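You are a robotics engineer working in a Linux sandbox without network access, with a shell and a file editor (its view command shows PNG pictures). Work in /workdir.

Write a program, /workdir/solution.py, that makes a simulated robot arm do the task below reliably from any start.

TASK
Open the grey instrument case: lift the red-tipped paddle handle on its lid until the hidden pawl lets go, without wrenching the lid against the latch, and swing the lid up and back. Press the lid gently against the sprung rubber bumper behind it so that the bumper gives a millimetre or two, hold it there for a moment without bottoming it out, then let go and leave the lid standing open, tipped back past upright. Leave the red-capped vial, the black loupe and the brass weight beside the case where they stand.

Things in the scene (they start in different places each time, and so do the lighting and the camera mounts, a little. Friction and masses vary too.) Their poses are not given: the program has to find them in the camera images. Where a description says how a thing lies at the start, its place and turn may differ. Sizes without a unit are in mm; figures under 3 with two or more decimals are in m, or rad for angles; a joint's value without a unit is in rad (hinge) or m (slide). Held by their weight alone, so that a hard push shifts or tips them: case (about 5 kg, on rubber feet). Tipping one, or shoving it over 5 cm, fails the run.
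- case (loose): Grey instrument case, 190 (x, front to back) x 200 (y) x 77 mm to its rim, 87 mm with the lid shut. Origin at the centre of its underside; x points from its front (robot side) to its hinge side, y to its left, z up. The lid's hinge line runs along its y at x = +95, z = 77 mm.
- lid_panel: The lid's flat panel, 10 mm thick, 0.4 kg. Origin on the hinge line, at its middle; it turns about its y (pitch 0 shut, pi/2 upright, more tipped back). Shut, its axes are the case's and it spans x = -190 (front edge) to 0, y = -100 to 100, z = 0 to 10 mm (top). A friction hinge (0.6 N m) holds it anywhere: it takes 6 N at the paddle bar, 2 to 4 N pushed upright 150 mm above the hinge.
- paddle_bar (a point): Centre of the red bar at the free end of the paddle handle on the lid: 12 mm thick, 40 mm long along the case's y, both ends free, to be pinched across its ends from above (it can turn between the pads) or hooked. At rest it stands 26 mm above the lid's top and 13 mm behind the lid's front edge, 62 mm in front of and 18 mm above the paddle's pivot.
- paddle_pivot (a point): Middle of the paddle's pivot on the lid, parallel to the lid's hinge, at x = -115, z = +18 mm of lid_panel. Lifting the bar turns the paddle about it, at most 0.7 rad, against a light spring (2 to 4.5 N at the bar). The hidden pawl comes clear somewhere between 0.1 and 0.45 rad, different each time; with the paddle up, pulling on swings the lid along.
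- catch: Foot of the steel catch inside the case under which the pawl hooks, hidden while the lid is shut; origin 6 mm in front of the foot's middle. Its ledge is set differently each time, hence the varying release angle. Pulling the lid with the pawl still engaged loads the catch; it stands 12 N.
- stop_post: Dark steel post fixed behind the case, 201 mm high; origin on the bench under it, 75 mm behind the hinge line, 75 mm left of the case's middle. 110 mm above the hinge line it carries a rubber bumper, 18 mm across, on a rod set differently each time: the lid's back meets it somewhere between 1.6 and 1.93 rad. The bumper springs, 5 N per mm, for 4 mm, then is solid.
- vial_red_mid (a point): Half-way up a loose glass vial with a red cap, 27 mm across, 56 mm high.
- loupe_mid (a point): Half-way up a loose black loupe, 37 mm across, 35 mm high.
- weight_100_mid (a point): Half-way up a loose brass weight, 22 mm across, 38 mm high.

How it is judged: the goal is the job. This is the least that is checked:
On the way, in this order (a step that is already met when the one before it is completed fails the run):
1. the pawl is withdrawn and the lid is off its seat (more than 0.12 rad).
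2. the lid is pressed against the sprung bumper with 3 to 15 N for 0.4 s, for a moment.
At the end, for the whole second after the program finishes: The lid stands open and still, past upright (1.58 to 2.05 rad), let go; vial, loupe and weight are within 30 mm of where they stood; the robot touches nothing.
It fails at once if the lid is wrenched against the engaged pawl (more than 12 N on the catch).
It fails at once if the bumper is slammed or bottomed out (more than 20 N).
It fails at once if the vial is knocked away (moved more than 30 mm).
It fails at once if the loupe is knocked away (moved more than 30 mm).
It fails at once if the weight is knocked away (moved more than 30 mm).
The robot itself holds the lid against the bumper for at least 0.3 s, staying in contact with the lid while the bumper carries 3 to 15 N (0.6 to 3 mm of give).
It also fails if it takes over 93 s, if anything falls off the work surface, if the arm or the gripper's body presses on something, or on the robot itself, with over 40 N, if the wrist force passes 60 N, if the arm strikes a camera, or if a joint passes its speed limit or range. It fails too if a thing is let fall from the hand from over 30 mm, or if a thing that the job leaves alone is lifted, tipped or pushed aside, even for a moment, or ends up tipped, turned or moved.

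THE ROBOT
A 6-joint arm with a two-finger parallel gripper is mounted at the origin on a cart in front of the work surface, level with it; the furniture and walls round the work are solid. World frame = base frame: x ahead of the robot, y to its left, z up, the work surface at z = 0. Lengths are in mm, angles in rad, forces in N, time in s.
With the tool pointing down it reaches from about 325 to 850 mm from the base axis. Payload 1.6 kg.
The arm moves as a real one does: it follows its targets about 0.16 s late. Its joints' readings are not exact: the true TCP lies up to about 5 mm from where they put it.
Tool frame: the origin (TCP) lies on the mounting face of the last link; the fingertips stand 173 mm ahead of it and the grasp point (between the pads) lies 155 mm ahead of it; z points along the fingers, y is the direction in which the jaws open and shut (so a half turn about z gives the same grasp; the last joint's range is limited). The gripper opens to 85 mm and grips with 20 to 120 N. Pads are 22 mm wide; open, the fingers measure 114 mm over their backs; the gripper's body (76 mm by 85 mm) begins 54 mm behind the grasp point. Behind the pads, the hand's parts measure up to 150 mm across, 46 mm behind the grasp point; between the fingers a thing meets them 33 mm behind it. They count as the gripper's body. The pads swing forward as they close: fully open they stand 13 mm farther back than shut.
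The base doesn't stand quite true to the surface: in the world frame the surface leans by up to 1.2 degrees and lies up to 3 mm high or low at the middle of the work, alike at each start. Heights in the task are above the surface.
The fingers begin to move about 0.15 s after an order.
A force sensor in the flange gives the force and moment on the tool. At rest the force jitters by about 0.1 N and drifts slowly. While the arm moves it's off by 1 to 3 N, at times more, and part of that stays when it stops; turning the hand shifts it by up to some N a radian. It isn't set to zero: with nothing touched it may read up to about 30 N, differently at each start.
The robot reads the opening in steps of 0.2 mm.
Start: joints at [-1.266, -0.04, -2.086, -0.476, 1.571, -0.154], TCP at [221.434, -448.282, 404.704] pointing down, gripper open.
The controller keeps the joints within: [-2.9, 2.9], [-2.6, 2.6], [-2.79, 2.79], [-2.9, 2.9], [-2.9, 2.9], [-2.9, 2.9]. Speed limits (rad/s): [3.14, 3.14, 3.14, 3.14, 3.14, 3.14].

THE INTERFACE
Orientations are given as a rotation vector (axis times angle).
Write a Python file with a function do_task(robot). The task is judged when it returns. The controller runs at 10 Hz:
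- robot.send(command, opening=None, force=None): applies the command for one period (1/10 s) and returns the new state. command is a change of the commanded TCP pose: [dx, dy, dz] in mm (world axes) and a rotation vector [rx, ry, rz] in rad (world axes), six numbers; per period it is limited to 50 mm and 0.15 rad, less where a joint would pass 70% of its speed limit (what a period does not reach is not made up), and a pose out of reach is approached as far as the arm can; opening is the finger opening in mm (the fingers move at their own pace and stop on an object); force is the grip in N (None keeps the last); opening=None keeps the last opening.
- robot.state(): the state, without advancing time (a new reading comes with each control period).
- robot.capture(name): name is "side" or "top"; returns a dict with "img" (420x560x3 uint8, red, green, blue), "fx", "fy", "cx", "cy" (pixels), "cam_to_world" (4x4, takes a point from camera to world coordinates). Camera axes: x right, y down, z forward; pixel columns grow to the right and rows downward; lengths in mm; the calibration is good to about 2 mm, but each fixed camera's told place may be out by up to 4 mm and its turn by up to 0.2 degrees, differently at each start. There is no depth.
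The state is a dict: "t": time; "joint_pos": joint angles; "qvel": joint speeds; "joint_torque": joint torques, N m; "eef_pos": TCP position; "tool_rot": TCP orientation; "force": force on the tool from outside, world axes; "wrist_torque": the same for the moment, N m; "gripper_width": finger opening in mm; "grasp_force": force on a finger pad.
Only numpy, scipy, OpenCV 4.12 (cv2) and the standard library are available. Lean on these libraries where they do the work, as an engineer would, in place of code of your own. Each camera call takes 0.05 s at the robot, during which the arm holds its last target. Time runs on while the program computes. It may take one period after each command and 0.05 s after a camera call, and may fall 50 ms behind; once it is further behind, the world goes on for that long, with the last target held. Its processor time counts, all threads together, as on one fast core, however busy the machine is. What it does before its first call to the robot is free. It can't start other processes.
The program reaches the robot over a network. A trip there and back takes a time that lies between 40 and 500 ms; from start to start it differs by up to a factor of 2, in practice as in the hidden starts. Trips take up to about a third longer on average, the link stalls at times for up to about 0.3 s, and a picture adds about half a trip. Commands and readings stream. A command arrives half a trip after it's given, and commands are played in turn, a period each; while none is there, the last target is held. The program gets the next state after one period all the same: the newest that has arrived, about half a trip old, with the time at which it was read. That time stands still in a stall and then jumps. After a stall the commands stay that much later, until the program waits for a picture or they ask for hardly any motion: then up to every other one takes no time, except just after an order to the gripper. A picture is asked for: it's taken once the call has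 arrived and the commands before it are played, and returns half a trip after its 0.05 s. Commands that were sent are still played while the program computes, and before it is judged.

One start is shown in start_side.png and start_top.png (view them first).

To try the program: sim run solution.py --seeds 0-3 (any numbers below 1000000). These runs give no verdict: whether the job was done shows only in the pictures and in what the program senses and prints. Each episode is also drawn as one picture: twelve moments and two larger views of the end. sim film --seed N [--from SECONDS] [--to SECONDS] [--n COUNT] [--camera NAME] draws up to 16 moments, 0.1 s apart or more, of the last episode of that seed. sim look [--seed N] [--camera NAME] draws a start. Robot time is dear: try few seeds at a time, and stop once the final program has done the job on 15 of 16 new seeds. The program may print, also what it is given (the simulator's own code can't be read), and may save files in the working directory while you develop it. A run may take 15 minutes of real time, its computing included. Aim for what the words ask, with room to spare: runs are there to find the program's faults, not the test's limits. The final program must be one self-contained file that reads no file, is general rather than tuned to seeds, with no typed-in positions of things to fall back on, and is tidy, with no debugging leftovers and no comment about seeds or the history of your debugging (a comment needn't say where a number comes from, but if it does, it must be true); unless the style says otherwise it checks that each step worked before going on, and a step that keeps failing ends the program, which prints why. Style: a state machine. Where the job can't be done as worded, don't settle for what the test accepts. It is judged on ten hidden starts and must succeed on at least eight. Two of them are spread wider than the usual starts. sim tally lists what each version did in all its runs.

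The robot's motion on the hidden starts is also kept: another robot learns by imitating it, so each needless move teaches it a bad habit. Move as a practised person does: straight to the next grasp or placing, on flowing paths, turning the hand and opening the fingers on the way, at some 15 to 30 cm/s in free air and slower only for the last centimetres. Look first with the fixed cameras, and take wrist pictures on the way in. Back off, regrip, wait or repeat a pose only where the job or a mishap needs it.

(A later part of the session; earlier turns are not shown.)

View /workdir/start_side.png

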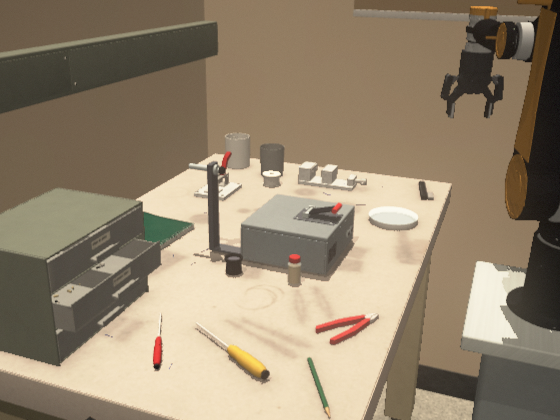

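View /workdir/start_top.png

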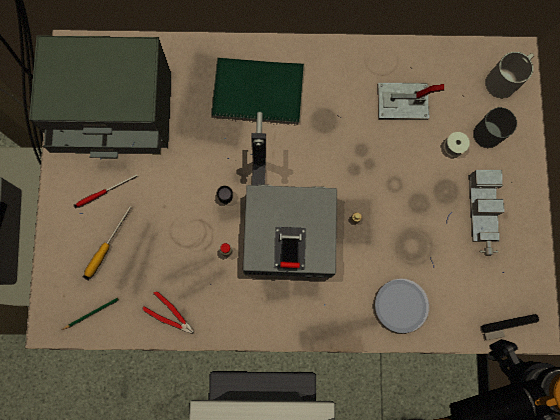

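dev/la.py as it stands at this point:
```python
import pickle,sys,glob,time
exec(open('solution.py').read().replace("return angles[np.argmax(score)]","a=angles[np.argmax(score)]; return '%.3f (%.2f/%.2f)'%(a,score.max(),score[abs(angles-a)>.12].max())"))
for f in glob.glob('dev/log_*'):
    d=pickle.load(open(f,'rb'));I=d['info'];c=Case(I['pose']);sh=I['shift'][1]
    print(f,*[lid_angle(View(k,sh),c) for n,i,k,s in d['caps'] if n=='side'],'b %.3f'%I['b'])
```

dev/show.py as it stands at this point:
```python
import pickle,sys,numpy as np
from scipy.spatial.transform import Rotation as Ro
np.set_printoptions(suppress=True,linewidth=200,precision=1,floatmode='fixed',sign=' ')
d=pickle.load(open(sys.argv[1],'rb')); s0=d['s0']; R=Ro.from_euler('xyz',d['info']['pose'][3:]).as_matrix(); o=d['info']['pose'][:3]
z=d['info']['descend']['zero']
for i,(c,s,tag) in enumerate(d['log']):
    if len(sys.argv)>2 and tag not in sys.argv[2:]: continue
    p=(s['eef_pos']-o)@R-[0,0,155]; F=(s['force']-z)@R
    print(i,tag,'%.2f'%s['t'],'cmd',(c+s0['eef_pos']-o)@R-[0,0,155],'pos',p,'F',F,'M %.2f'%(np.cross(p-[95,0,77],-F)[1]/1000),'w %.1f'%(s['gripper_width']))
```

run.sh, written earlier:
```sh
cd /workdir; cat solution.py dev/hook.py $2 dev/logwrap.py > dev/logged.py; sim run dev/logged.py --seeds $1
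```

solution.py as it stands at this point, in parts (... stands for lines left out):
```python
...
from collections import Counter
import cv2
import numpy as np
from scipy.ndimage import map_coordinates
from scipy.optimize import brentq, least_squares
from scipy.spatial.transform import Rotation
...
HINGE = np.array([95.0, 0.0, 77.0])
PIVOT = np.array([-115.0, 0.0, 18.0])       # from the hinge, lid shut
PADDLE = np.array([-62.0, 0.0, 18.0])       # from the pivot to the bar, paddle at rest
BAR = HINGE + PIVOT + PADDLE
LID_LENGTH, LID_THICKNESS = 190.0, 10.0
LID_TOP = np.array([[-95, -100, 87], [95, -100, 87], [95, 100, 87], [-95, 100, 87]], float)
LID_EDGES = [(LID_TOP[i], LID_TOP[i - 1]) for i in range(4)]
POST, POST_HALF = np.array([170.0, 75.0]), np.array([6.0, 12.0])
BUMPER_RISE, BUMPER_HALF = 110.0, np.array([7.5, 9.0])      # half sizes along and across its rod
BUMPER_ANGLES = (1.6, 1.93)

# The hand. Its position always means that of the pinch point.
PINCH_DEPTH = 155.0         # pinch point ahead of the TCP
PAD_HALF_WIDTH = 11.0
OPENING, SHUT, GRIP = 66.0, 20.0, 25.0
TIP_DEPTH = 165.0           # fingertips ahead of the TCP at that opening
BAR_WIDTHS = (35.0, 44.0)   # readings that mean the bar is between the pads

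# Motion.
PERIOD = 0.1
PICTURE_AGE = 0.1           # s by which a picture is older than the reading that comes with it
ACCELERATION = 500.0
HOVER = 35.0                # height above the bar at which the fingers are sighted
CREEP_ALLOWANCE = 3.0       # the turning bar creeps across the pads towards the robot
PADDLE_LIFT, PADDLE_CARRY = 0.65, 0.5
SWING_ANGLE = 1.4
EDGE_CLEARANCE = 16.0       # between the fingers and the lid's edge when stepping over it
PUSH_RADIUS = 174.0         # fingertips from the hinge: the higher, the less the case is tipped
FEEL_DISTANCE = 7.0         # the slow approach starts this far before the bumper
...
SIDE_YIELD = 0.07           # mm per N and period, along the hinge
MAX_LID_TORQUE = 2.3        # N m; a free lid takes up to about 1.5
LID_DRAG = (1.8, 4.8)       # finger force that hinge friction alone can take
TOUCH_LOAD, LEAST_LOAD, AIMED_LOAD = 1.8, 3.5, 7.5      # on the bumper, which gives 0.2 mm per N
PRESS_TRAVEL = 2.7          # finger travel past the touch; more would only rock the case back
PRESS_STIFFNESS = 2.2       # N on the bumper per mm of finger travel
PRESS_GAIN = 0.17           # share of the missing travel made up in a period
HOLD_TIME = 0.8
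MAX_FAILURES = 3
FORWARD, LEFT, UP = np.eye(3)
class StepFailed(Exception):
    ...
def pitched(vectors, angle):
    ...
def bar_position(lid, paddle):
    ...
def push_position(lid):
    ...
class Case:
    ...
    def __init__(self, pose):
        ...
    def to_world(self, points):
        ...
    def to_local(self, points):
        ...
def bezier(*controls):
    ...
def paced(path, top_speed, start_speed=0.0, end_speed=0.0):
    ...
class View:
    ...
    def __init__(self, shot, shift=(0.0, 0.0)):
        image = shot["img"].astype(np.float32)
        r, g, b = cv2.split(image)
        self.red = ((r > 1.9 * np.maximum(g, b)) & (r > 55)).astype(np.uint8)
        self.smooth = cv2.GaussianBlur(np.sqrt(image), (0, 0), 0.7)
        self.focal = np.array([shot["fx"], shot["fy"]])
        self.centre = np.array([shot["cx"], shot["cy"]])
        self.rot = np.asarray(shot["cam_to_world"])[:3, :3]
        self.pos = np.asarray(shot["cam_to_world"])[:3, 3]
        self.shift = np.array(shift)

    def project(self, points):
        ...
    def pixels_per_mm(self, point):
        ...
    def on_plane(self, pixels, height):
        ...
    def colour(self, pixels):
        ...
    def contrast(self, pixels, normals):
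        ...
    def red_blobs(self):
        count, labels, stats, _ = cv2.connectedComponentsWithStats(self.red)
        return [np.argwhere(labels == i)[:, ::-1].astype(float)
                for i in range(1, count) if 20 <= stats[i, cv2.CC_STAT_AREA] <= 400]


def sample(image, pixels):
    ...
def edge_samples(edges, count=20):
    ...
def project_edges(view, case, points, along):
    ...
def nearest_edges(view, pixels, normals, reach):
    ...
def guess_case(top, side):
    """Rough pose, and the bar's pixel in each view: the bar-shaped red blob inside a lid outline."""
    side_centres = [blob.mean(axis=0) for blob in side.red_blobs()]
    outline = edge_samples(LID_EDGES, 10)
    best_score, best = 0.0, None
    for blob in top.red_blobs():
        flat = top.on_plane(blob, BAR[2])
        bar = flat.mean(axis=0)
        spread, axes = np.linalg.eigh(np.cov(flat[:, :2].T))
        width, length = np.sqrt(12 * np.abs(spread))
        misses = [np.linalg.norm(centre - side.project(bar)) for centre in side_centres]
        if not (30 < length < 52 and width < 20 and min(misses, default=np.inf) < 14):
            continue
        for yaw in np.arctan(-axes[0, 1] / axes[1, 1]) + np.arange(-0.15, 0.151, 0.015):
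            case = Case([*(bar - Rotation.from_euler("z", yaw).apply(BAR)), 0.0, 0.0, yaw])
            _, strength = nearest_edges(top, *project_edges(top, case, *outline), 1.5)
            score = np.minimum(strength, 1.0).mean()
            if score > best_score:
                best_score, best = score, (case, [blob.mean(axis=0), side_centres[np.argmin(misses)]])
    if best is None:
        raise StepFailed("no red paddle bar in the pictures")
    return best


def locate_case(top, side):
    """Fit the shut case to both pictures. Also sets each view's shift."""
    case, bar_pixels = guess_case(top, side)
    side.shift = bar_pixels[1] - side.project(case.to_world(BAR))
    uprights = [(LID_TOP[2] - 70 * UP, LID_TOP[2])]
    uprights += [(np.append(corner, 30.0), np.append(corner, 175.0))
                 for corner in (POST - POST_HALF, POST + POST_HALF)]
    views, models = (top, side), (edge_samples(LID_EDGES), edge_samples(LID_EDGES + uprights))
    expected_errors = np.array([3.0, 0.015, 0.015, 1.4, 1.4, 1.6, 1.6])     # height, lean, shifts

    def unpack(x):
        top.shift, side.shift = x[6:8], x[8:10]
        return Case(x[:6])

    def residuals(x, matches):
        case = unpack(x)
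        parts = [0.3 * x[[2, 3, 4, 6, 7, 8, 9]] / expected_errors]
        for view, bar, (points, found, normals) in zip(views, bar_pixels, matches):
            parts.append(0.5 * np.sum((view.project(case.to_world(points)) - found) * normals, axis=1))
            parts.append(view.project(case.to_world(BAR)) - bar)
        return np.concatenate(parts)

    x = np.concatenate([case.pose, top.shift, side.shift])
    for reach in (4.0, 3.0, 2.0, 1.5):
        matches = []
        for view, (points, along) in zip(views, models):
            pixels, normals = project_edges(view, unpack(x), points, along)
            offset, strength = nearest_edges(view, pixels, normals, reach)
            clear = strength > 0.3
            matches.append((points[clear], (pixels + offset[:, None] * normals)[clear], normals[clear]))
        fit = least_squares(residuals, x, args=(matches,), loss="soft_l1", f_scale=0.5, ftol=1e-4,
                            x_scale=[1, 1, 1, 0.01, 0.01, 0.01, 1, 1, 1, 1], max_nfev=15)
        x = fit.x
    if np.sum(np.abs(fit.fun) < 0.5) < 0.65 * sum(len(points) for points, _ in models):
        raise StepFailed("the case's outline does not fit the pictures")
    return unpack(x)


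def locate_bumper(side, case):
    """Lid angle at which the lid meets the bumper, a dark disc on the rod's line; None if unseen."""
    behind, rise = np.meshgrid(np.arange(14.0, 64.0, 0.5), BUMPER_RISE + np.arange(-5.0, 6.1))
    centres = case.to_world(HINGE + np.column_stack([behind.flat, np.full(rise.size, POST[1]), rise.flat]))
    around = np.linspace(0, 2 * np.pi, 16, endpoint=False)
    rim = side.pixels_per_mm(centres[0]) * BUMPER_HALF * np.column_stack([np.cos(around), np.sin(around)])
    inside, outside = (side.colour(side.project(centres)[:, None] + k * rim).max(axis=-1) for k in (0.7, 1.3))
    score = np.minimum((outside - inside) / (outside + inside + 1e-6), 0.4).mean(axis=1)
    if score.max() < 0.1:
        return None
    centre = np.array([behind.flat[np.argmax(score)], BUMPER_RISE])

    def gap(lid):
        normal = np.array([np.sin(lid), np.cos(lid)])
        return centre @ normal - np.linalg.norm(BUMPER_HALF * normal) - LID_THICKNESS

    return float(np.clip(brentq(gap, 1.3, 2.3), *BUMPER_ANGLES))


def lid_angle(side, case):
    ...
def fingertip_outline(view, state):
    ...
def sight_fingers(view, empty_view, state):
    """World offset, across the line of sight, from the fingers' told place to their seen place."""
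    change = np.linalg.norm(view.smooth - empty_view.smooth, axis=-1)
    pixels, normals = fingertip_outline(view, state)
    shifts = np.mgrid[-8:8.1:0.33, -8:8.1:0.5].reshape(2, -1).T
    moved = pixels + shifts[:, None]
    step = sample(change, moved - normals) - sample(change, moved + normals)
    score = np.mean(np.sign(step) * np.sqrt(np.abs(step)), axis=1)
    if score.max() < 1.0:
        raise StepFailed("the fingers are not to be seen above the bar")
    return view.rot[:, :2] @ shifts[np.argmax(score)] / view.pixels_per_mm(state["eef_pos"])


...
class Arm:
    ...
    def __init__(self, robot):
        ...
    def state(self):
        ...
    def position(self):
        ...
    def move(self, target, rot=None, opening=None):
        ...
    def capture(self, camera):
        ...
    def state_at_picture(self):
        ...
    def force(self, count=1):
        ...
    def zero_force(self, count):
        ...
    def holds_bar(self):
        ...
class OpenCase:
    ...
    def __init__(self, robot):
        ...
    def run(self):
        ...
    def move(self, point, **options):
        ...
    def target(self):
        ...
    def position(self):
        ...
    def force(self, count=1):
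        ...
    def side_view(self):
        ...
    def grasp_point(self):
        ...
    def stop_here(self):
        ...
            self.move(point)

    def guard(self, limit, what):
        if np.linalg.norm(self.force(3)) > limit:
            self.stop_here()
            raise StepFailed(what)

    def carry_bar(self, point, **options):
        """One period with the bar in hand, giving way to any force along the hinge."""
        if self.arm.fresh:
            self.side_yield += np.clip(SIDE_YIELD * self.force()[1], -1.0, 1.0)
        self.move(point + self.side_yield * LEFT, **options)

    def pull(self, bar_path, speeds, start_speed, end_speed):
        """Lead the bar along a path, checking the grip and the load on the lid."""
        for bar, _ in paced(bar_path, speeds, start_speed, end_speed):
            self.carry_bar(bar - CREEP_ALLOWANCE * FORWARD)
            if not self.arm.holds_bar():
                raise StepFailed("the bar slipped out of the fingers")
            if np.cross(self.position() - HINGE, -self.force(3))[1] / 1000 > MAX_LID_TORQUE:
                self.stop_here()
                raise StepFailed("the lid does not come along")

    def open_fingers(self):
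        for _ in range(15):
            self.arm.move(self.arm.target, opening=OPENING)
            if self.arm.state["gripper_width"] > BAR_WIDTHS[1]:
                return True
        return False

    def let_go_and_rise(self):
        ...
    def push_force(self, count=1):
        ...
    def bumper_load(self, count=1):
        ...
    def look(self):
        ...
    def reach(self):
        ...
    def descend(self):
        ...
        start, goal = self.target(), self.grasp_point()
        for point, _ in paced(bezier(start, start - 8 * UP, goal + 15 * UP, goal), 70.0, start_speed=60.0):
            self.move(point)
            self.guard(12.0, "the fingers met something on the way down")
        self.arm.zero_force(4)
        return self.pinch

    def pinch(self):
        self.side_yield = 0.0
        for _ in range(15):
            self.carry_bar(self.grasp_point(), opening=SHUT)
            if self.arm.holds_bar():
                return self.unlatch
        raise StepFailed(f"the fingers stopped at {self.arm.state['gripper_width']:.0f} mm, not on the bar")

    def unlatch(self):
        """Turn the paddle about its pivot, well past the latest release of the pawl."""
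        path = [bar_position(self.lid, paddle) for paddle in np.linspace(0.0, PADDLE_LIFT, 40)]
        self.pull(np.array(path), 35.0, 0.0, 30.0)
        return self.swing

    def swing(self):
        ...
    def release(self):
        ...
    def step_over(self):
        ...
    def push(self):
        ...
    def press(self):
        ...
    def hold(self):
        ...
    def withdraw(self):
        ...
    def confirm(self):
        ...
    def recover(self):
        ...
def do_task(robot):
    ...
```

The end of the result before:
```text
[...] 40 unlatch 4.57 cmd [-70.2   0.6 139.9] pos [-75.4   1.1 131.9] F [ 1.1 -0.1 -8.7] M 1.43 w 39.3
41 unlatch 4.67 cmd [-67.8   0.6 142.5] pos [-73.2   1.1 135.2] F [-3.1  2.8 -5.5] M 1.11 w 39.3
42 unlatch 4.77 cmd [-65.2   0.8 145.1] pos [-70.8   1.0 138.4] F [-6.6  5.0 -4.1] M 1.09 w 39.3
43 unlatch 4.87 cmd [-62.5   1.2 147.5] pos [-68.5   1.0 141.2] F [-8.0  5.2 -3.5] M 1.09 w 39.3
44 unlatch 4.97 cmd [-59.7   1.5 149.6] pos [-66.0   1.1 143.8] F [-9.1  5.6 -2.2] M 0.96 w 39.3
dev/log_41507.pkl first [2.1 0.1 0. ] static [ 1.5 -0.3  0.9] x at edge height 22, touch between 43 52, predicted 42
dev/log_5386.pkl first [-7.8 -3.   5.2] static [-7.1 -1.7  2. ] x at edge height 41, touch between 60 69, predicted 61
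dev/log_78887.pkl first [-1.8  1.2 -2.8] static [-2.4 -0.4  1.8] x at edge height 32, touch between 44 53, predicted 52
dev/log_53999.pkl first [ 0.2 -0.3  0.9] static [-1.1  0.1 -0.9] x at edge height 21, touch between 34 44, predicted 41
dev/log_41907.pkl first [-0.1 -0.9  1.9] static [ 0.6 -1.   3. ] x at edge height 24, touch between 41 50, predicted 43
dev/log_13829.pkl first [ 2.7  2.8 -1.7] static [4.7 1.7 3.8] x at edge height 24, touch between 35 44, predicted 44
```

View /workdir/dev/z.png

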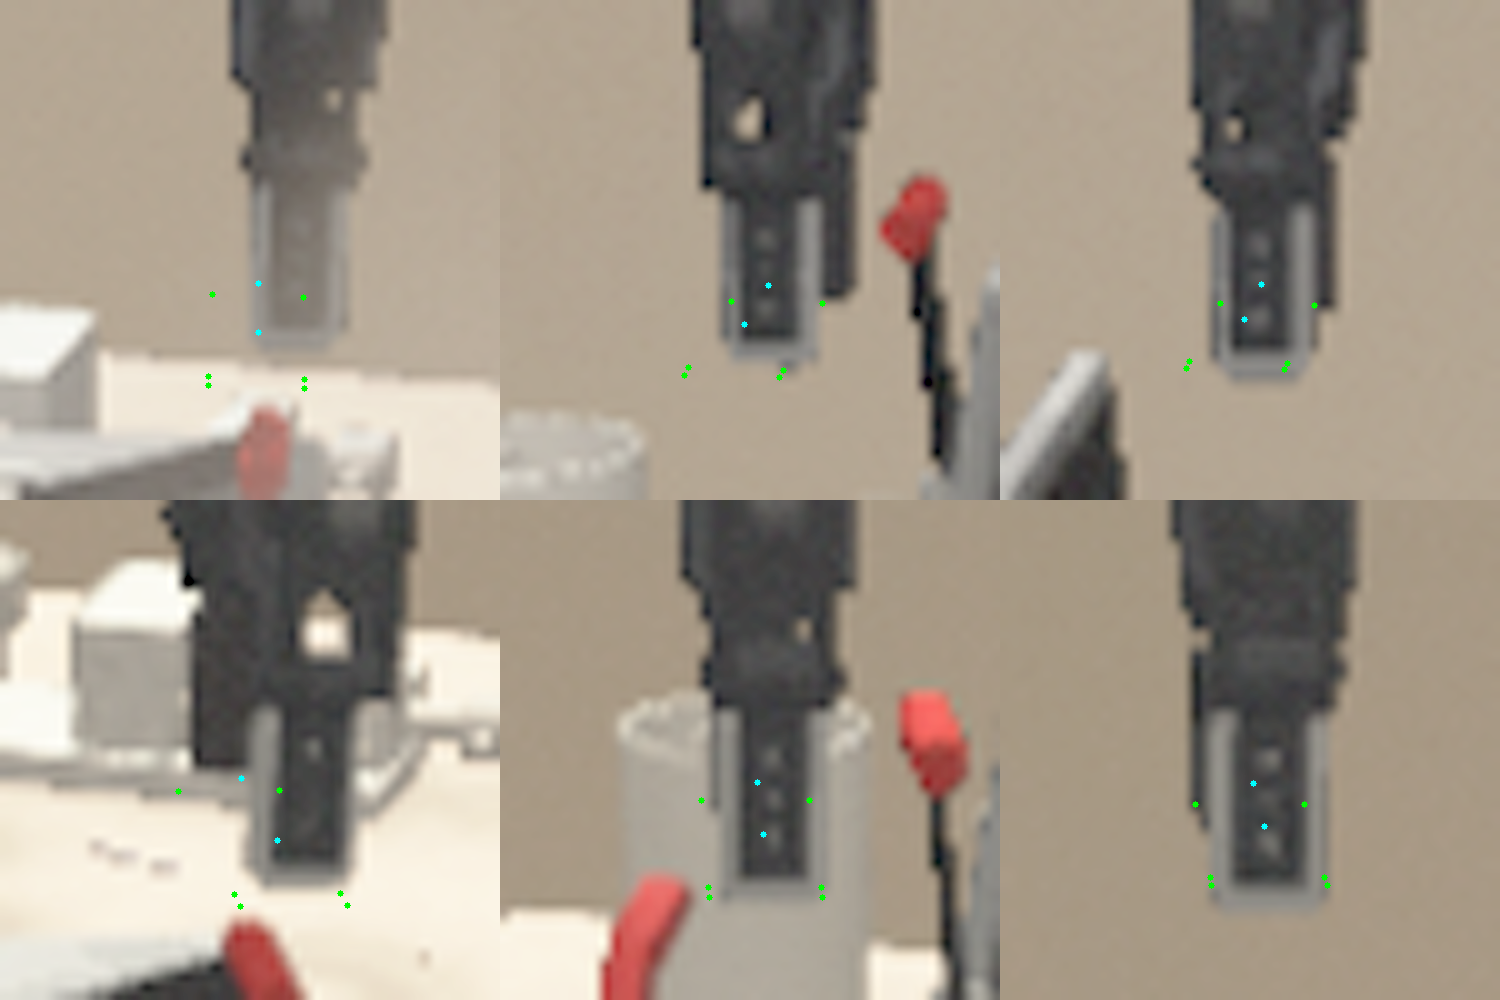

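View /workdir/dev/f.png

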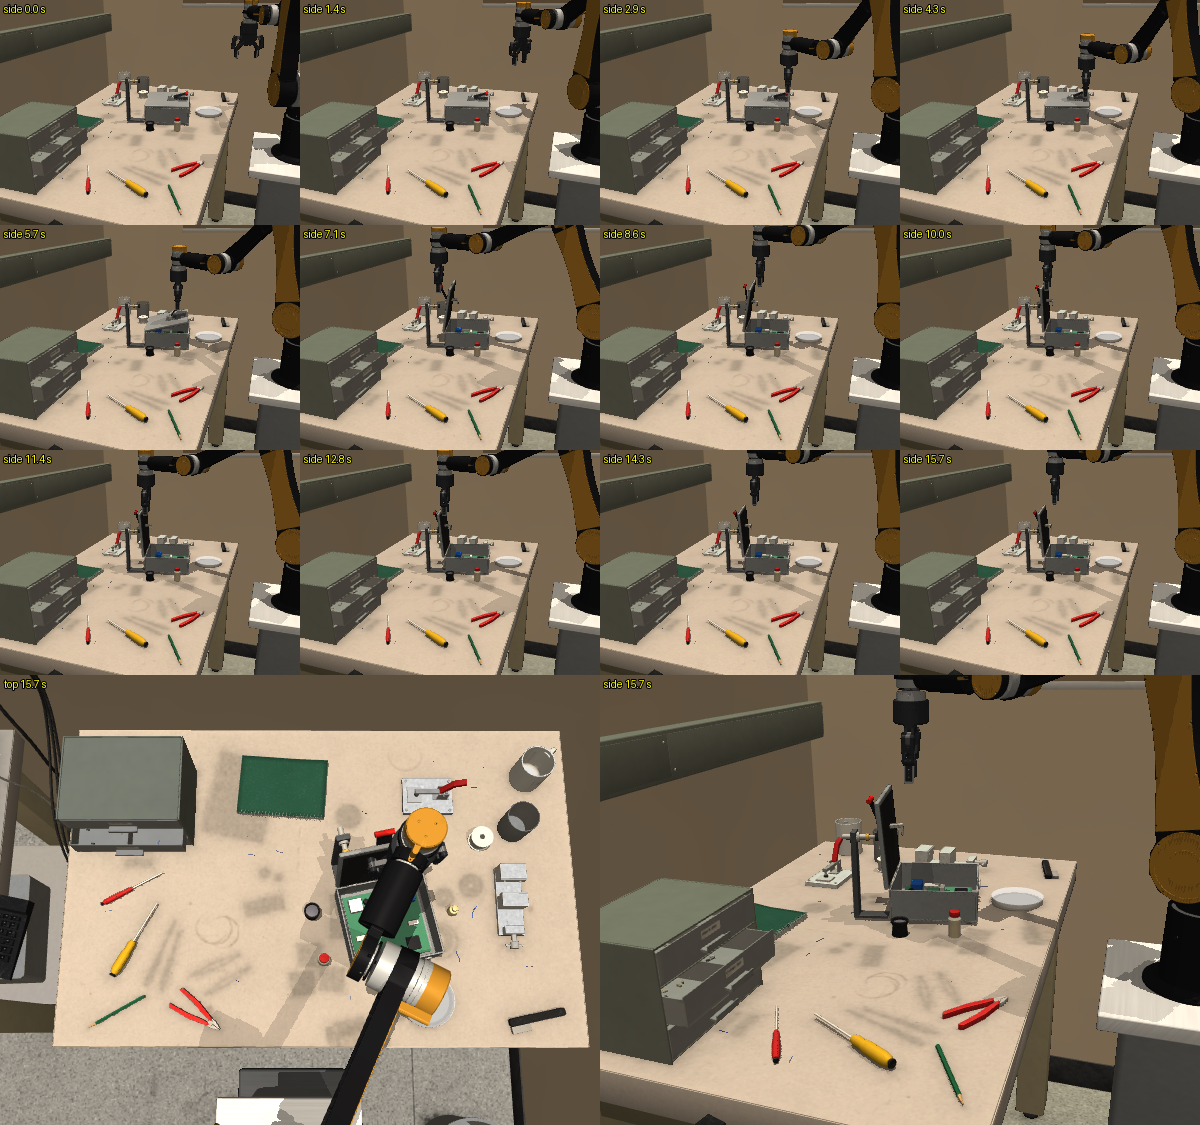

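```bash
cd /workdir; python3 - <<'E'
import pickle,glob
from solution import *
A=[]
for f in sorted(glob.glob('dev/log_*'))+sorted(glob.glob('dev/cap_*')):
    d=pickle.load(open(f,'rb'))
    sh=[d['caps'][0][2],d['caps'][1][2]] if 'caps' in d else [d['top'],d['side']]
    V=[View(k) for k in sh]; c=locate_case(*V); o=[]
    for v,k in zip(V,sh):
        p=np.round(v.project(c.to_world(BAR))).astype(int); px=k['img'][p[1],p[0]].astype(float); o.append((px.tolist(),round(px[0]/px[1:].max(),1)))
    print(f,o)
    if '5386' in f or '41907' in f: A.append(np.hstack([k['img'][...,::-1] for k in sh]))
cv2.imwrite('dev/z.png',cv2.resize(np.vstack(A),None,fx=1.5,fy=1.5))
E
```

View /workdir/dev/z.png

```text
dev/log_13829.pkl [([186.0, 40.0, 33.0], np.float64(4.6)), ([177.0, 38.0, 36.0], np.float64(4.7))]
dev/log_24359.pkl [([149.0, 21.0, 18.0], np.float64(7.1)), ([249.0, 83.0, 74.0], np.float64(3.0))]
dev/log_41507.pkl [([178.0, 38.0, 32.0], np.float64(4.7)), ([213.0, 74.0, 66.0], np.float64(2.9))]
dev/log_41907.pkl [([195.0, 32.0, 27.0], np.float64(6.1)), ([194.0, 44.0, 40.0], np.float64(4.4))]
dev/log_5386.pkl [([183.0, 18.0, 15.0], np.float64(10.2)), ([175.0, 76.0, 68.0], np.float64(2.3))]
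dev/log_53999.pkl [([180.0, 43.0, 34.0], np.float64(4.2)), ([231.0, 55.0, 50.0], np.float64(4.2))]
dev/log_78887.pkl [([196.0, 30.0, 22.0], np.float64(6.5)), ([134.0, 33.0, 30.0], np.float64(4.1))]
dev/cap_22627.pkl [([138.0, 32.0, 24.0], np.float64(4.3)), ([212.0, 45.0, 43.0], np.float64(4.7))]
dev/cap_24359.pkl [([149.0, 21.0, 18.0], np.float64(7.1)), ([249.0, 83.0, 74.0], np.float64(3.0))]
dev/cap_32316.pkl [([168.0, 31.0, 22.0], np.float64(5.4)), ([209.0, 60.0, 54.0], np.float64(3.5))]
dev/cap_54078.pkl [([163.0, 29.0, 24.0], np.float64(5.6)), ([243.0, 59.0, 53.0], np.float64(4.1))]
dev/cap_5504.pkl [([190.0, 22.0, 20.0], np.float64(8.6)), ([228.0, 52.0, 48.0], np.float64(4.4))]
dev/cap_58716.pkl [([191.0, 33.0, 26.0], np.float64(5.8)), ([192.0, 42.0, 39.0], np.float64(4.6))]
dev/cap_75922.pkl [([169.0, 20.0, 15.0], np.float64(8.4)), ([194.0, 43.0, 39.0], np.float64(4.5))]
dev/cap_83563.pkl [([198.0, 27.0, 18.0], np.float64(7.3)), ([224.0, 51.0, 44.0], np.float64(4.4))]
```

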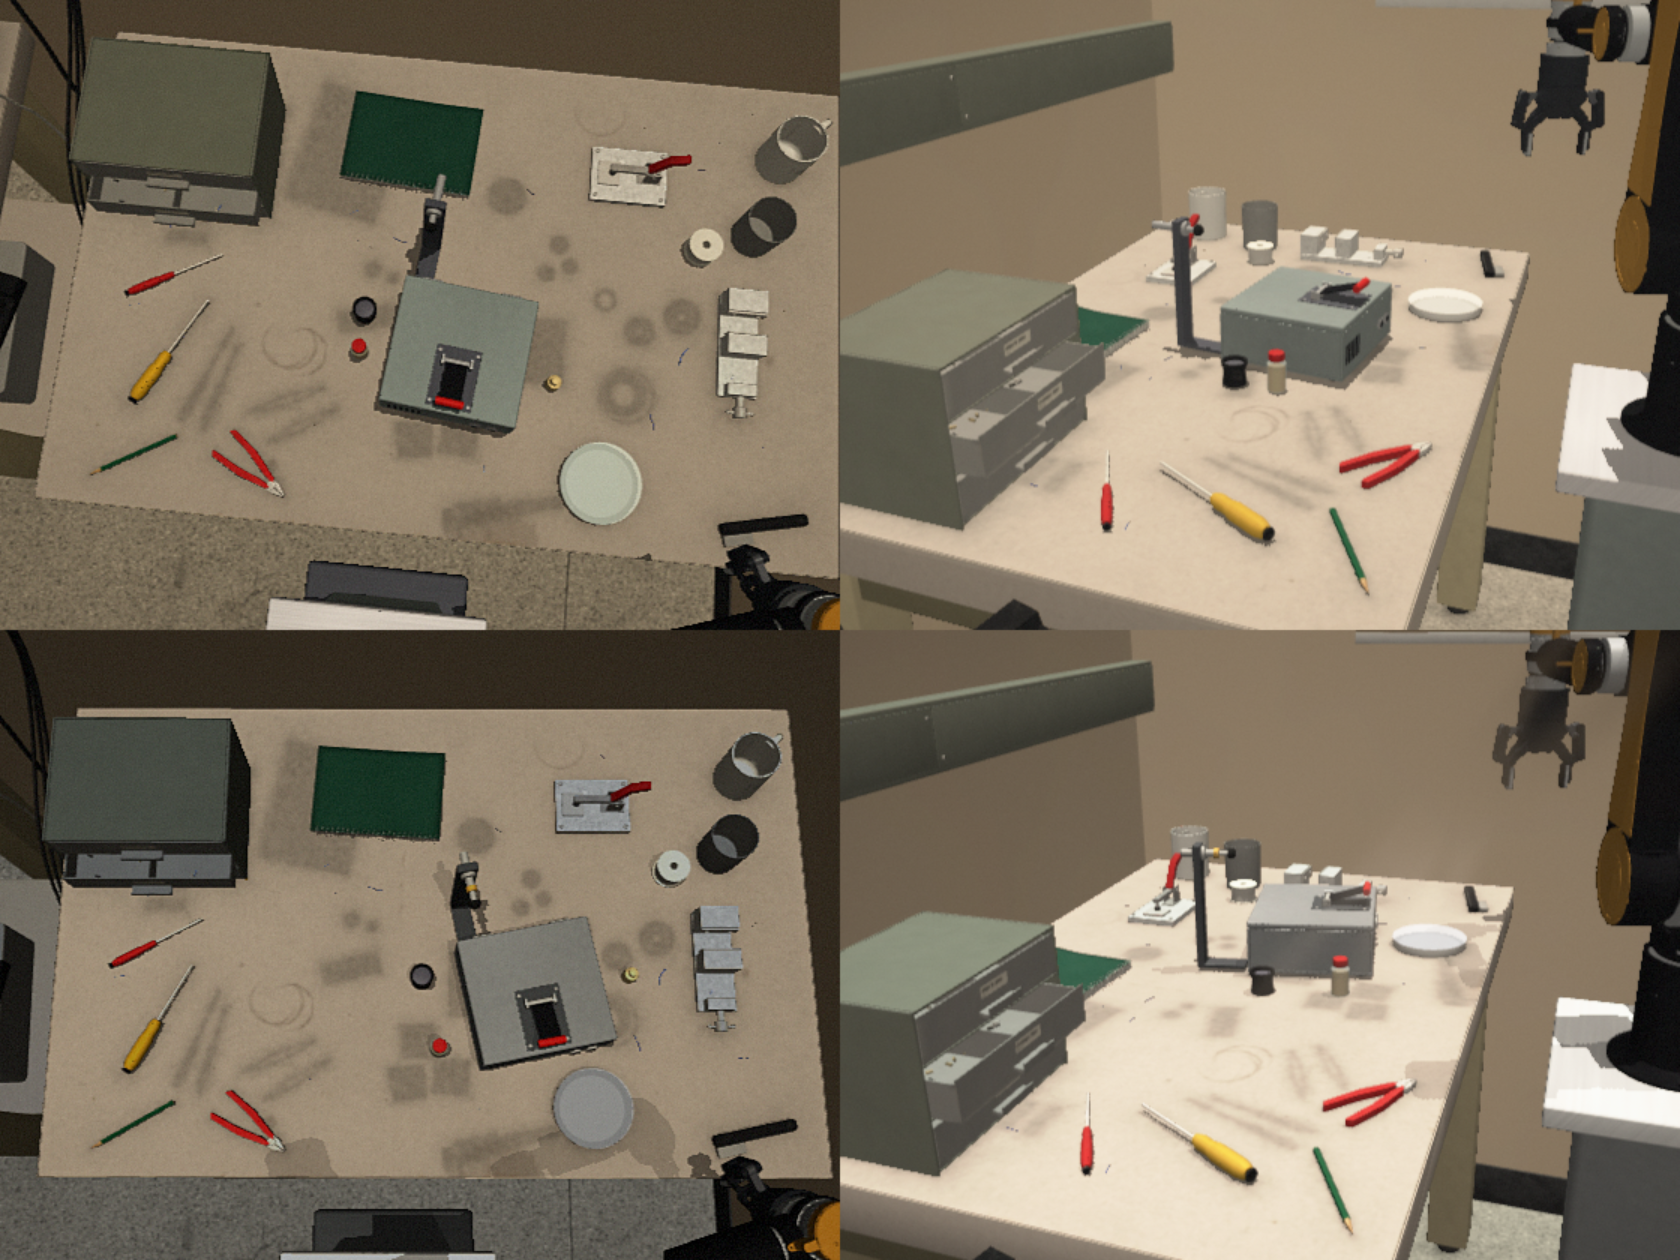

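```bash
cd /workdir; python3 - <<'E'
s=open('solution.py').read()
def rep(a,b):
    global s
    assert s.count(a)==1,a
    s=s.replace(a,b)
rep('''        self.red = ((r > 1.9 * np.maximum(g, b)) & (r > 55)).astype(np.uint8)
''','''        # r - 2g + b is near zero for greys and tans, so haze on the lens does not hide red.
        self.red = (np.minimum(r - 2 * g + b, r - b) > 0.2 * r + 10).astype(np.uint8)
''')
rep("if 20 <= stats","if 10 <= stats")
rep("30 < length < 52 and width < 20","28 < length < 54 and width < 21")
rep('''    if score.max() < 0.1:
        return None
    centre = np.array([behind.flat[np.argmax(score)], BUMPER_RISE])
''','''    centre = np.array([behind.flat[np.argmax(score)], BUMPER_RISE])
    rival = score[np.abs(behind.ravel() - centre[0]) > 8].max()
    if score.max() < max(0.04, 1.8 * rival):
        return None
''')
rep('''        for _ in range(15):
            self.carry_bar(self.grasp_point(), opening=SHUT)
''','''        for step in range(1, 21):
            self.carry_bar(self.grasp_point(), opening=max(OPENING - CLOSING_STEP * step, SHUT))
''')
rep('''    def pinch(self):
''','''    def pinch(self):
        """Close gradually, since one finger meets the bar before the other."""
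''')
rep("OPENING, SHUT, GRIP = 66.0, 20.0, 25.0\n","OPENING, SHUT, GRIP = 68.0, 20.0, 22.0\nCLOSING_STEP = 6.0          # per period\n")
rep("    if score.max() < 1.0:","    if score.max() < 0.75:")
rep('''        self.pull(np.array(path), 35.0, 0.0, 30.0)''','''        self.pull(np.array(path), 35.0, 0.0, 30.0)''')
rep("self.carry_bar(bar - CREEP_ALLOWANCE * FORWARD)","self.carry_bar(bar - CREEP_ALLOWANCE * FORWARD, SHUT)")
rep("def carry_bar(self, point, **options):","def carry_bar(self, point, opening):")
rep("self.side_yield * LEFT, **options)","self.side_yield * LEFT, opening=opening)")
rep("opening=max(OPENING - CLOSING_STEP * step, SHUT))","max(OPENING - CLOSING_STEP * step, SHUT))")
open('solution.py','w').write(s)
E
cat > dev/stress.py <<'E'
import pickle,glob,sys
sys.path.insert(0,'.')
from solution import *
rng=np.random.default_rng(0)
def haze(k,p,a,g,sig=35):
    im=k['img'].astype(float); yy,xx=np.mgrid[:420,:560]; w=np.exp(-((xx-p[0])**2+(yy-p[1])**2)/2/sig**2)[...,None]
    im=im*(1-w)+w*cv2.GaussianBlur(im,(0,0),0.7*a+.01)
    im=(im*(1-a*w)+a*w*np.array([185,170,155.]))*g
    return {**k,'img':np.clip(im+rng.normal(0,1.5,im.shape),0,255).astype(np.uint8)}
for f in sorted(glob.glob('dev/log_*'))+sorted(glob.glob('dev/cap_*')):
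    d=pickle.load(open(f,'rb'))
    sh=[d['caps'][0][2],d['caps'][1][2]] if 'caps' in d else [d['top'],d['side']]
    V=[View(k) for k in sh]; c=locate_case(*V); b=locate_bumper(V[1],c); o=[]
    for cam,pt,a,g in((0,BAR,.55,1),(1,BAR,.55,1),(1,[135,75,187],.5,1),(0,BAR,0,.5),(1,BAR,0,1.35),(0,BAR,0,np.array([1.15,.95,1.05]))):
        s2=list(sh); s2[cam]=haze(sh[cam],V[cam].project(c.to_world(np.array(pt,float))),a,g)
        try:
            W=[View(k) for k in s2]; c2=locate_case(*W); b2=locate_bumper(W[1],c2)
            o.append('%.1f/%.3f/%s'%(np.linalg.norm(c2.to_world(BAR)-c.to_world(BAR)),abs(c2.pose[5]-c.pose[5]),'None' if b2 is None else '%.3f'%abs(b2-b)))
        except StepFailed as e: o.append(str(e)[:18])
    print(f[4:13],'%.3f'%b,*o)
E
python3 dev/stress.py; python3 dev/la.py; rm dev/log_5386.pkl; sh dev/run.sh 101 | grep -v drawn;sh dev/run.sh 103 | grep -v drawn; for f in 5386 78887; do python3 dev/show.py dev/log_$f.pkl pinch unlatch | head -16; done
```

```text
log_13829 1.670 1.5/0.001/0.000 0.4/0.000/0.000 0.1/0.000/0.000 0.9/0.001/0.000 5.8/0.000/0.004 0.3/0.000/0.000
log_24359 1.843 1.9/0.002/0.004 1.1/0.000/0.004 0.1/0.001/0.004 0.1/0.001/0.000 0.4/0.001/0.000 0.1/0.000/0.000
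log_41507 1.731 0.3/0.000/0.000 0.3/0.000/0.000 0.1/0.000/0.000 0.1/0.000/0.000 0.6/0.001/0.000 0.2/0.000/0.000
log_41907 1.815 0.3/0.000/0.000 0.9/0.000/0.000 0.3/0.000/0.004 0.2/0.000/0.000 1.4/0.001/0.000 0.3/0.000/0.000
log_5386. 1.629 4.5/0.003/0.000 2.0/0.001/0.004 10.4/0.002/0.000 2.2/0.001/0.000 5.0/0.004/0.000 10.2/0.002/0.000
log_53999 1.769 1.3/0.001/0.000 1.1/0.000/0.000 0.7/0.000/0.000 1.1/0.001/0.000 1.9/0.002/0.000 1.4/0.001/0.000
log_78887 1.855 0.8/0.000/0.000 8.7/0.004/0.004 0.3/0.000/0.000 1.1/0.000/0.000 15.2/0.011/0.004 0.8/0.000/0.000
cap_22627 1.777 0.7/0.000/0.000 0.2/0.000/0.000 0.3/0.000/0.000 0.1/0.000/0.000 0.6/0.000/0.000 0.1/0.001/0.000
cap_24359 1.843 1.5/0.002/0.004 1.0/0.000/0.004 0.4/0.001/0.004 0.5/0.000/0.004 0.4/0.001/0.000 0.6/0.001/0.000
cap_32316 1.705 0.2/0.000/0.004 2.8/0.002/0.004 0.2/0.000/0.000 0.2/0.000/0.000 0.3/0.001/0.000 0.1/0.000/0.000
cap_54078 1.713 0.2/0.001/0.000 0.8/0.000/0.000 0.1/0.001/0.000 0.1/0.000/0.000 0.8/0.001/0.000 0.2/0.001/0.000
cap_5504. 1.843 0.9/0.002/0.000 0.9/0.002/0.000 0.1/0.001/0.000 0.9/0.002/0.000 1.5/0.001/0.000 0.4/0.000/0.000
cap_58716 1.735 0.8/0.001/0.000 1.5/0.001/0.000 0.3/0.000/0.004 0.2/0.000/0.000 0.9/0.001/0.004 0.6/0.000/0.000
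cap_75922 1.802 0.1/0.000/0.000 0.4/0.000/0.000 0.2/0.001/0.004 0.2/0.001/0.000 0.3/0.000/0.000 0.4/0.001/0.000
cap_83563 1.718 0.2/0.000/0.000 0.3/0.000/0.000 0.1/0.000/0.000 0.2/0.001/0.000 0.2/0.000/0.000 0.2/0.001/0.000
dev/log_5386.pkl 0.000 (1.35/0.98) 0.000 (1.32/0.90) 1.410 (1.87/1.15) 1.655 (1.86/1.22) b 1.629
dev/log_78887.pkl 0.000 (1.30/0.78) 0.000 (1.35/0.94) 1.390 (1.41/1.23) 1.875 (1.92/1.30) b 1.855
dev/log_24359.pkl 0.000 (1.35/0.69) 0.000 (1.22/0.74) 0.390 (1.52/0.99) 0.390 (1.45/0.96) 1.305 (1.97/1.11) 1.860 (1.29/1.19) 1.860 (1.40/1.25) b 1.839
dev/log_53999.pkl 0.000 (1.54/0.73) 0.000 (1.49/0.92) 1.345 (1.92/1.17) 1.790 (1.67/1.16) b 1.769
dev/log_41907.pkl 0.000 (1.17/0.84) 0.000 (0.99/0.89) 1.335 (1.75/0.83) 1.780 (1.31/1.04) b 1.815
dev/log_41507.pkl 0.000 (1.26/0.76) 0.000 (1.27/0.92) 1.360 (1.49/0.99) 1.745 (1.61/1.02) b 1.731
dev/log_13829.pkl 0.000 (1.43/0.74) 0.000 (1.31/0.79) 1.375 (1.75/1.33) 1.635 (1.55/1.28) b 1.670
seed 101: ran (16.46 s)
  peaks (forces smoothed over 0.04 s; joint_speed as a share of its limit): {'wrist_N': 35.61, 'joint_speed': 0.22}
  printed:
    case [516.383, -33.156, -7.167, -0.0, -0.002, 0.436] bumper 1.8550193721196628
    descend err [-1.8  0.9 -1.8] yield 0.0 lid 0.000 t 3.3
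    release err [-2.  -7.6 -4.1] yield 8.5 lid 1.360 t 7.7
    push err [-2.  -7.6 -4.1] yield 8.5 lid 1.815 t 10.5
    press err [-2.  -7.6 -4.1] yield 8.5 lid 1.880 t 13.4
    Held the lid on the bumper with about 5.3 N.
    Done: the lid stands open at about 1.87 rad.
    /workdir/dev/log_78887.pkl
1 run
seed 103: ran (15.49 s)
  peaks (forces smoothed over 0.04 s; joint_speed as a share of its limit): {'wrist_N': 30.77, 'joint_speed': 0.22}
  printed:
    case [528.917, -228.181, -1.567, -0.009, 0.0, 0.217] bumper 1.6294935835999946
    descend err [-5.5 -2.8  5.2] yield 0.0 lid 0.000 t 3.1
    release err [-5.4 -3.6  5. ] yield 0.8 lid 1.425 t 7.5
    push err [-5.4 -3.6  5. ] yield 0.8 lid 1.589 t 9.6
    press err [-5.4 -3.6  5. ] yield 0.8 lid 1.650 t 12.3
    Held the lid on the bumper with about 6.2 N.
    Done: the lid stands open at about 1.66 rad.
    /workdir/dev/log_5386.pkl
1 run
26 pinch 3.24 cmd [-79.5   2.8 107.8] pos [-79.2   2.1 114.9] F [ 0.5  0.6 -0.0] M -0.02 w 68.1
27 pinch 3.34 cmd [-79.5   2.8 107.8] pos [-78.9   2.3 111.2] F [-0.2 -0.4 -0.3] M 0.06 w 68.1
28 pinch 3.44 cmd [-79.5   2.8 107.8] pos [-78.8   2.3 110.0] F [-0.3  0.2 -0.1] M 0.02 w 62.8
29 pinch 3.54 cmd [-79.5   2.8 107.8] pos [-78.8   2.3 109.7] F [-0.1 -0.0  0.0] M 0.00 w 56.8
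30 pinch 3.64 cmd [-79.5   2.8 107.8] pos [-78.8   2.3 109.6] F [ 0.2  0.1  0.3] M -0.05 w 50.8
31 pinch 3.74 cmd [-79.5   2.8 107.8] pos [-78.4   3.2 109.2] F [-8.3 11.9  9.1] M -1.32 w 44.9
32 pinch 3.84 cmd [-79.5   3.6 107.8] pos [-77.9   4.6 108.7] F [-14.5  21.6  21.5] M -3.25 w 39.6
33 unlatch 3.94 cmd [-78.8   4.6 110.1] pos [-77.8   4.7 108.7] F [-14.0  17.3  21.5] M -3.27 w 39.6
34 unlatch 4.04 cmd [-77.5   5.6 113.5] pos [-77.8   4.9 108.9] F [-14.1  14.5  18.0] M -2.66 w 39.6
35 unlatch 4.14 cmd [-76.1   6.6 116.8] pos [-77.6   5.5 109.6] F [-5.5  5.2  5.5] M -0.78 w 39.6
36 unlatch 4.24 cmd [-74.5   7.0 120.0] pos [-77.3   5.8 111.3] F [ 5.9 -2.8 -5.7] M 0.78 w 39.3
37 unlatch 4.34 cmd [-72.8   6.8 123.2] pos [-76.2   6.2 114.6] F [ 5.7 -5.1 -7.9] M 1.13 w 39.3
38 unlatch 4.44 cmd [-70.8   6.5 126.2] pos [-74.9   6.4 117.8] F [ 6.4 -6.2 -8.8] M 1.24 w 39.3
39 unlatch 4.54 cmd [-68.7   6.0 129.1] pos [-73.5   6.5 120.7] F [ 5.6 -5.3 -9.8] M 1.40 w 39.3
40 unlatch 4.64 cmd [-66.4   5.7 131.9] pos [-71.9   6.3 123.5] F [ 2.6 -3.9 -8.0] M 1.22 w 39.3
41 unlatch 4.74 cmd [-64.0   5.4 134.6] pos [-70.1   6.0 126.2] F [-0.9 -2.1 -6.8] M 1.17 w 39.3
29 pinch 3.42 cmd [-83.2  -0.9 114.8] pos [-82.7  -1.2 121.7] F [ 0.4  0.3 -0.3] M 0.03 w 68.1
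30 pinch 3.52 cmd [-83.2  -0.8 114.8] pos [-83.0  -1.8 118.0] F [ 0.6 -0.3 -0.1] M -0.01 w 68.1
31 pinch 3.62 cmd [-83.2  -0.9 114.8] pos [-82.7  -1.5 117.0] F [-0.3  0.5  0.5] M -0.09 w 62.1
32 pinch 3.72 cmd [-83.2  -0.8 114.8] pos [-82.3  -0.2 116.3] F [-6.0 15.2 13.0] M -2.06 w 56.4
33 pinch 3.82 cmd [-83.2   0.2 114.8] pos [-82.1   0.5 116.4] F [-5.1 16.8 18.1] M -3.00 w 50.4
34 pinch 3.92 cmd [-83.2   1.2 114.8] pos [-81.8   1.0 116.5] F [-1.2 14.6 17.3] M -3.01 w 44.4
35 pinch 4.02 cmd [-83.2   2.2 114.8] pos [-81.6   1.6 116.7] F [-5.9 17.8 22.4] M -3.72 w 39.6
36 unlatch 4.12 cmd [-82.5   3.2 117.1] pos [-81.5   1.9 116.8] F [-5.2 14.9 19.6] M -3.25 w 39.6
37 unlatch 4.22 cmd [-81.3   4.2 120.5] pos [-81.4   2.5 117.4] F [-1.8  9.6 11.3] M -1.92 w 39.6
38 unlatch 4.32 cmd [-79.9   4.8 123.8] pos [-81.3   3.2 118.3] F [11.8 -3.9 -6.1] M 0.58 w 39.3
39 unlatch 4.42 cmd [-78.3   4.6 127.0] pos [-80.4   3.7 120.8] F [12.5 -6.8 -8.5] M 0.94 w 39.3
40 unlatch 4.52 cmd [-76.5   4.1 130.2] pos [-79.7   4.0 123.2] F [ 10.1  -5.5 -10.2] M 1.32 w 39.3
41 unlatch 4.62 cmd [-74.6   3.7 133.2] pos [-78.5   3.8 126.0] F [ 8.4 -5.0 -9.0] M 1.16 w 39.3
42 unlatch 4.72 cmd [-72.5   3.4 136.1] pos [-77.2   3.5 128.5] F [ 4.4 -2.3 -7.9] M 1.14 w 39.3
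43 unlatch 4.82 cmd [-70.2   3.2 138.9] pos [-75.5   3.4 131.1] F [ 1.9  0.4 -7.5] M 1.17 w 39.3
44 unlatch 4.92 cmd [-67.8   3.2 141.6] pos [-73.1   3.6 134.4] F [-2.8  2.5 -4.8] M 0.97 w 39.3
```

```bash
cd /workdir; python3 - <<'E'
s=open('solution.py').read()
def rep(a,b):
    global s
    assert s.count(a)==1,a
    s=s.replace(a,b)
rep("expected_errors = np.array([3.0, 0.015, 0.015, 1.4, 1.4, 1.6, 1.6])     # height, lean, shifts","expected_errors = np.array([2.5, 0.012, 0.012, 1.4, 1.4, 1.6, 1.6])     # height, lean, shifts")
rep('''        parts = [0.3 * x[[2, 3, 4, 6, 7, 8, 9]] / expected_errors]
        for view, bar, (points, found, normals) in zip(views, bar_pixels, matches):
            parts.append(0.5 * np.sum((view.project(case.to_world(points)) - found) * normals, axis=1))
            parts.append(view.project(case.to_world(BAR)) - bar)
        return np.concatenate(parts)
''','''        misses = []
        for view, bar, (points, found, normals) in zip(views, bar_pixels, matches):
            misses.append(np.sum((view.project(case.to_world(points)) - found) * normals, axis=1))
            misses.append(2 * (view.project(case.to_world(BAR)) - bar))
        misses = np.concatenate(misses)
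        damped = 0.5 * misses / (1 + misses ** 2) ** 0.25       # false edges count for little
        return np.concatenate([damped, x[[2, 3, 4, 6, 7, 8, 9]] / expected_errors])
''')
rep('''loss="soft_l1", f_scale=0.5, ftol=1e-4,
                            x_scale=[1, 1, 1, 0.01, 0.01, 0.01, 1, 1, 1, 1], max_nfev=15)''','''ftol=1e-4, max_nfev=15,
                            x_scale=[1, 1, 1, 0.01, 0.01, 0.01, 1, 1, 1, 1])''')
rep("np.abs(fit.fun) < 0.5) < 0.65","np.abs(fit.fun) < 0.45) < 0.6")
open('solution.py','w').write(s)
E
python3 dev/stress.py; python3 - <<'E'
import pickle,glob
from solution import *
np.set_printoptions(suppress=True,precision=3,linewidth=200)
for f in sorted(glob.glob('dev/log_*')):
    d=pickle.load(open(f,'rb'));V=[View(d['caps'][i][2]) for i in (0,1)]; c=locate_case(*V); old=Case(d['info']['pose'])
    print(f,c.pose,V[0].shift,V[1].shift,'bar moved',old.to_local(c.to_world(BAR))-BAR,'hand err',d['info']['release']['err'])
E
```

```text
log_13829 1.670 0.5/0.000/0.000 0.1/0.000/0.000 0.0/0.000/0.004 0.3/0.000/0.000 0.7/0.002/0.000 0.2/0.001/0.000
log_24359 1.847 0.4/0.002/0.000 0.3/0.000/0.000 0.0/0.000/0.000 0.0/0.000/0.000 0.2/0.002/0.000 0.0/0.000/0.000
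log_41507 1.735 0.0/0.000/0.000 0.0/0.000/0.000 0.0/0.000/0.000 0.1/0.000/0.000 0.1/0.000/0.000 0.0/0.000/0.000
log_41907 1.819 0.1/0.000/0.000 0.0/0.000/0.000 0.1/0.000/0.000 0.0/0.000/0.000 0.4/0.002/0.000 0.0/0.000/0.000
log_5386. 1.629 0.1/0.001/0.004 0.1/0.000/0.000 0.1/0.000/0.004 0.1/0.001/0.000 1.8/0.007/0.000 0.1/0.000/0.000
log_53999 1.773 0.2/0.000/0.000 0.1/0.001/0.000 0.0/0.000/0.000 0.2/0.001/0.000 0.5/0.004/0.000 0.2/0.000/0.000
log_78887 1.859 0.2/0.001/0.000 0.1/0.000/0.000 0.1/0.001/0.000 0.1/0.000/0.000 0.6/0.004/0.000 0.3/0.003/0.000
cap_22627 1.782 0.1/0.001/0.000 0.0/0.000/0.000 0.1/0.000/0.000 0.1/0.001/0.000 0.1/0.000/0.000 0.0/0.000/0.000
cap_24359 1.847 0.3/0.001/0.000 0.3/0.000/0.000 0.0/0.000/0.000 0.1/0.001/0.000 0.2/0.002/0.000 0.1/0.000/0.000
cap_32316 1.718 0.1/0.000/0.004 0.2/0.001/0.000 0.1/0.000/0.000 0.0/0.000/0.004 0.1/0.000/0.000 0.0/0.000/0.004
cap_54078 1.718 0.1/0.000/0.000 0.1/0.000/0.000 0.0/0.000/0.000 0.1/0.000/0.000 0.1/0.001/0.000 0.0/0.000/0.000
cap_5504. 1.851 1.0/0.005/0.000 0.1/0.000/0.000 0.1/0.000/0.000 0.0/0.000/0.000 0.2/0.001/0.000 0.0/0.000/0.000
cap_58716 1.735 0.1/0.000/0.000 0.2/0.001/0.004 0.0/0.000/0.000 0.1/0.001/0.004 0.3/0.002/0.004 0.0/0.000/0.000
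cap_75922 1.802 0.0/0.000/0.000 0.0/0.000/0.000 0.1/0.000/0.000 0.0/0.000/0.004 0.0/0.000/0.004 0.0/0.000/0.000
cap_83563 1.722 0.1/0.000/0.000 0.0/0.000/0.000 0.1/0.000/0.000 0.0/0.000/0.000 0.0/0.000/0.004 0.1/0.000/0.000
dev/log_13829.pkl [517.171   1.665   0.177  -0.001   0.008  -0.278] [-1.264 -1.142] [ 2.038 -0.504] bar moved [-4.67   6.096  4.394] hand err [ 3.502  1.837 -2.022]
dev/log_24359.pkl [542.562  88.957   0.014  -0.002   0.009   0.139] [ 0.013 -0.122] [0.046 0.542] bar moved [ 1.46   0.534 -4.69 ] hand err [-1.838  1.751  3.291]
dev/log_41507.pkl [525.983 -55.672   0.988  -0.002   0.005   0.307] [-0.948 -0.99 ] [ 1.515 -1.101] bar moved [2.255 2.635 1.038] hand err [1.99  1.391 0.349]
dev/log_41907.pkl [523.701 -79.972   0.371  -0.003   0.01   -0.108] [-0.21   0.142] [-0.032 -0.282] bar moved [-0.562  1.191 -2.077] hand err [-3.063  4.472  3.314]
dev/log_5386.pkl [ 531.35  -210.06     0.193   -0.002    0.       0.211] [-0.077 -0.648] [ 0.625 -0.025] bar moved [ 6.279 16.789  1.923] hand err [-5.408 -3.595  4.982]
dev/log_53999.pkl [520.243  19.251  -1.842  -0.004   0.01    0.163] [0.722 0.802] [-1.19   1.276] bar moved [ 0.945  1.253 -1.039] hand err [ 0.227 -0.377  0.867]
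dev/log_78887.pkl [514.146 -23.071  -0.095   0.001  -0.002   0.439] [-0.623  0.105] [ 0.059 -0.626] bar moved [2.185 9.672 7.026] hand err [-1.998 -7.639 -4.143]
```

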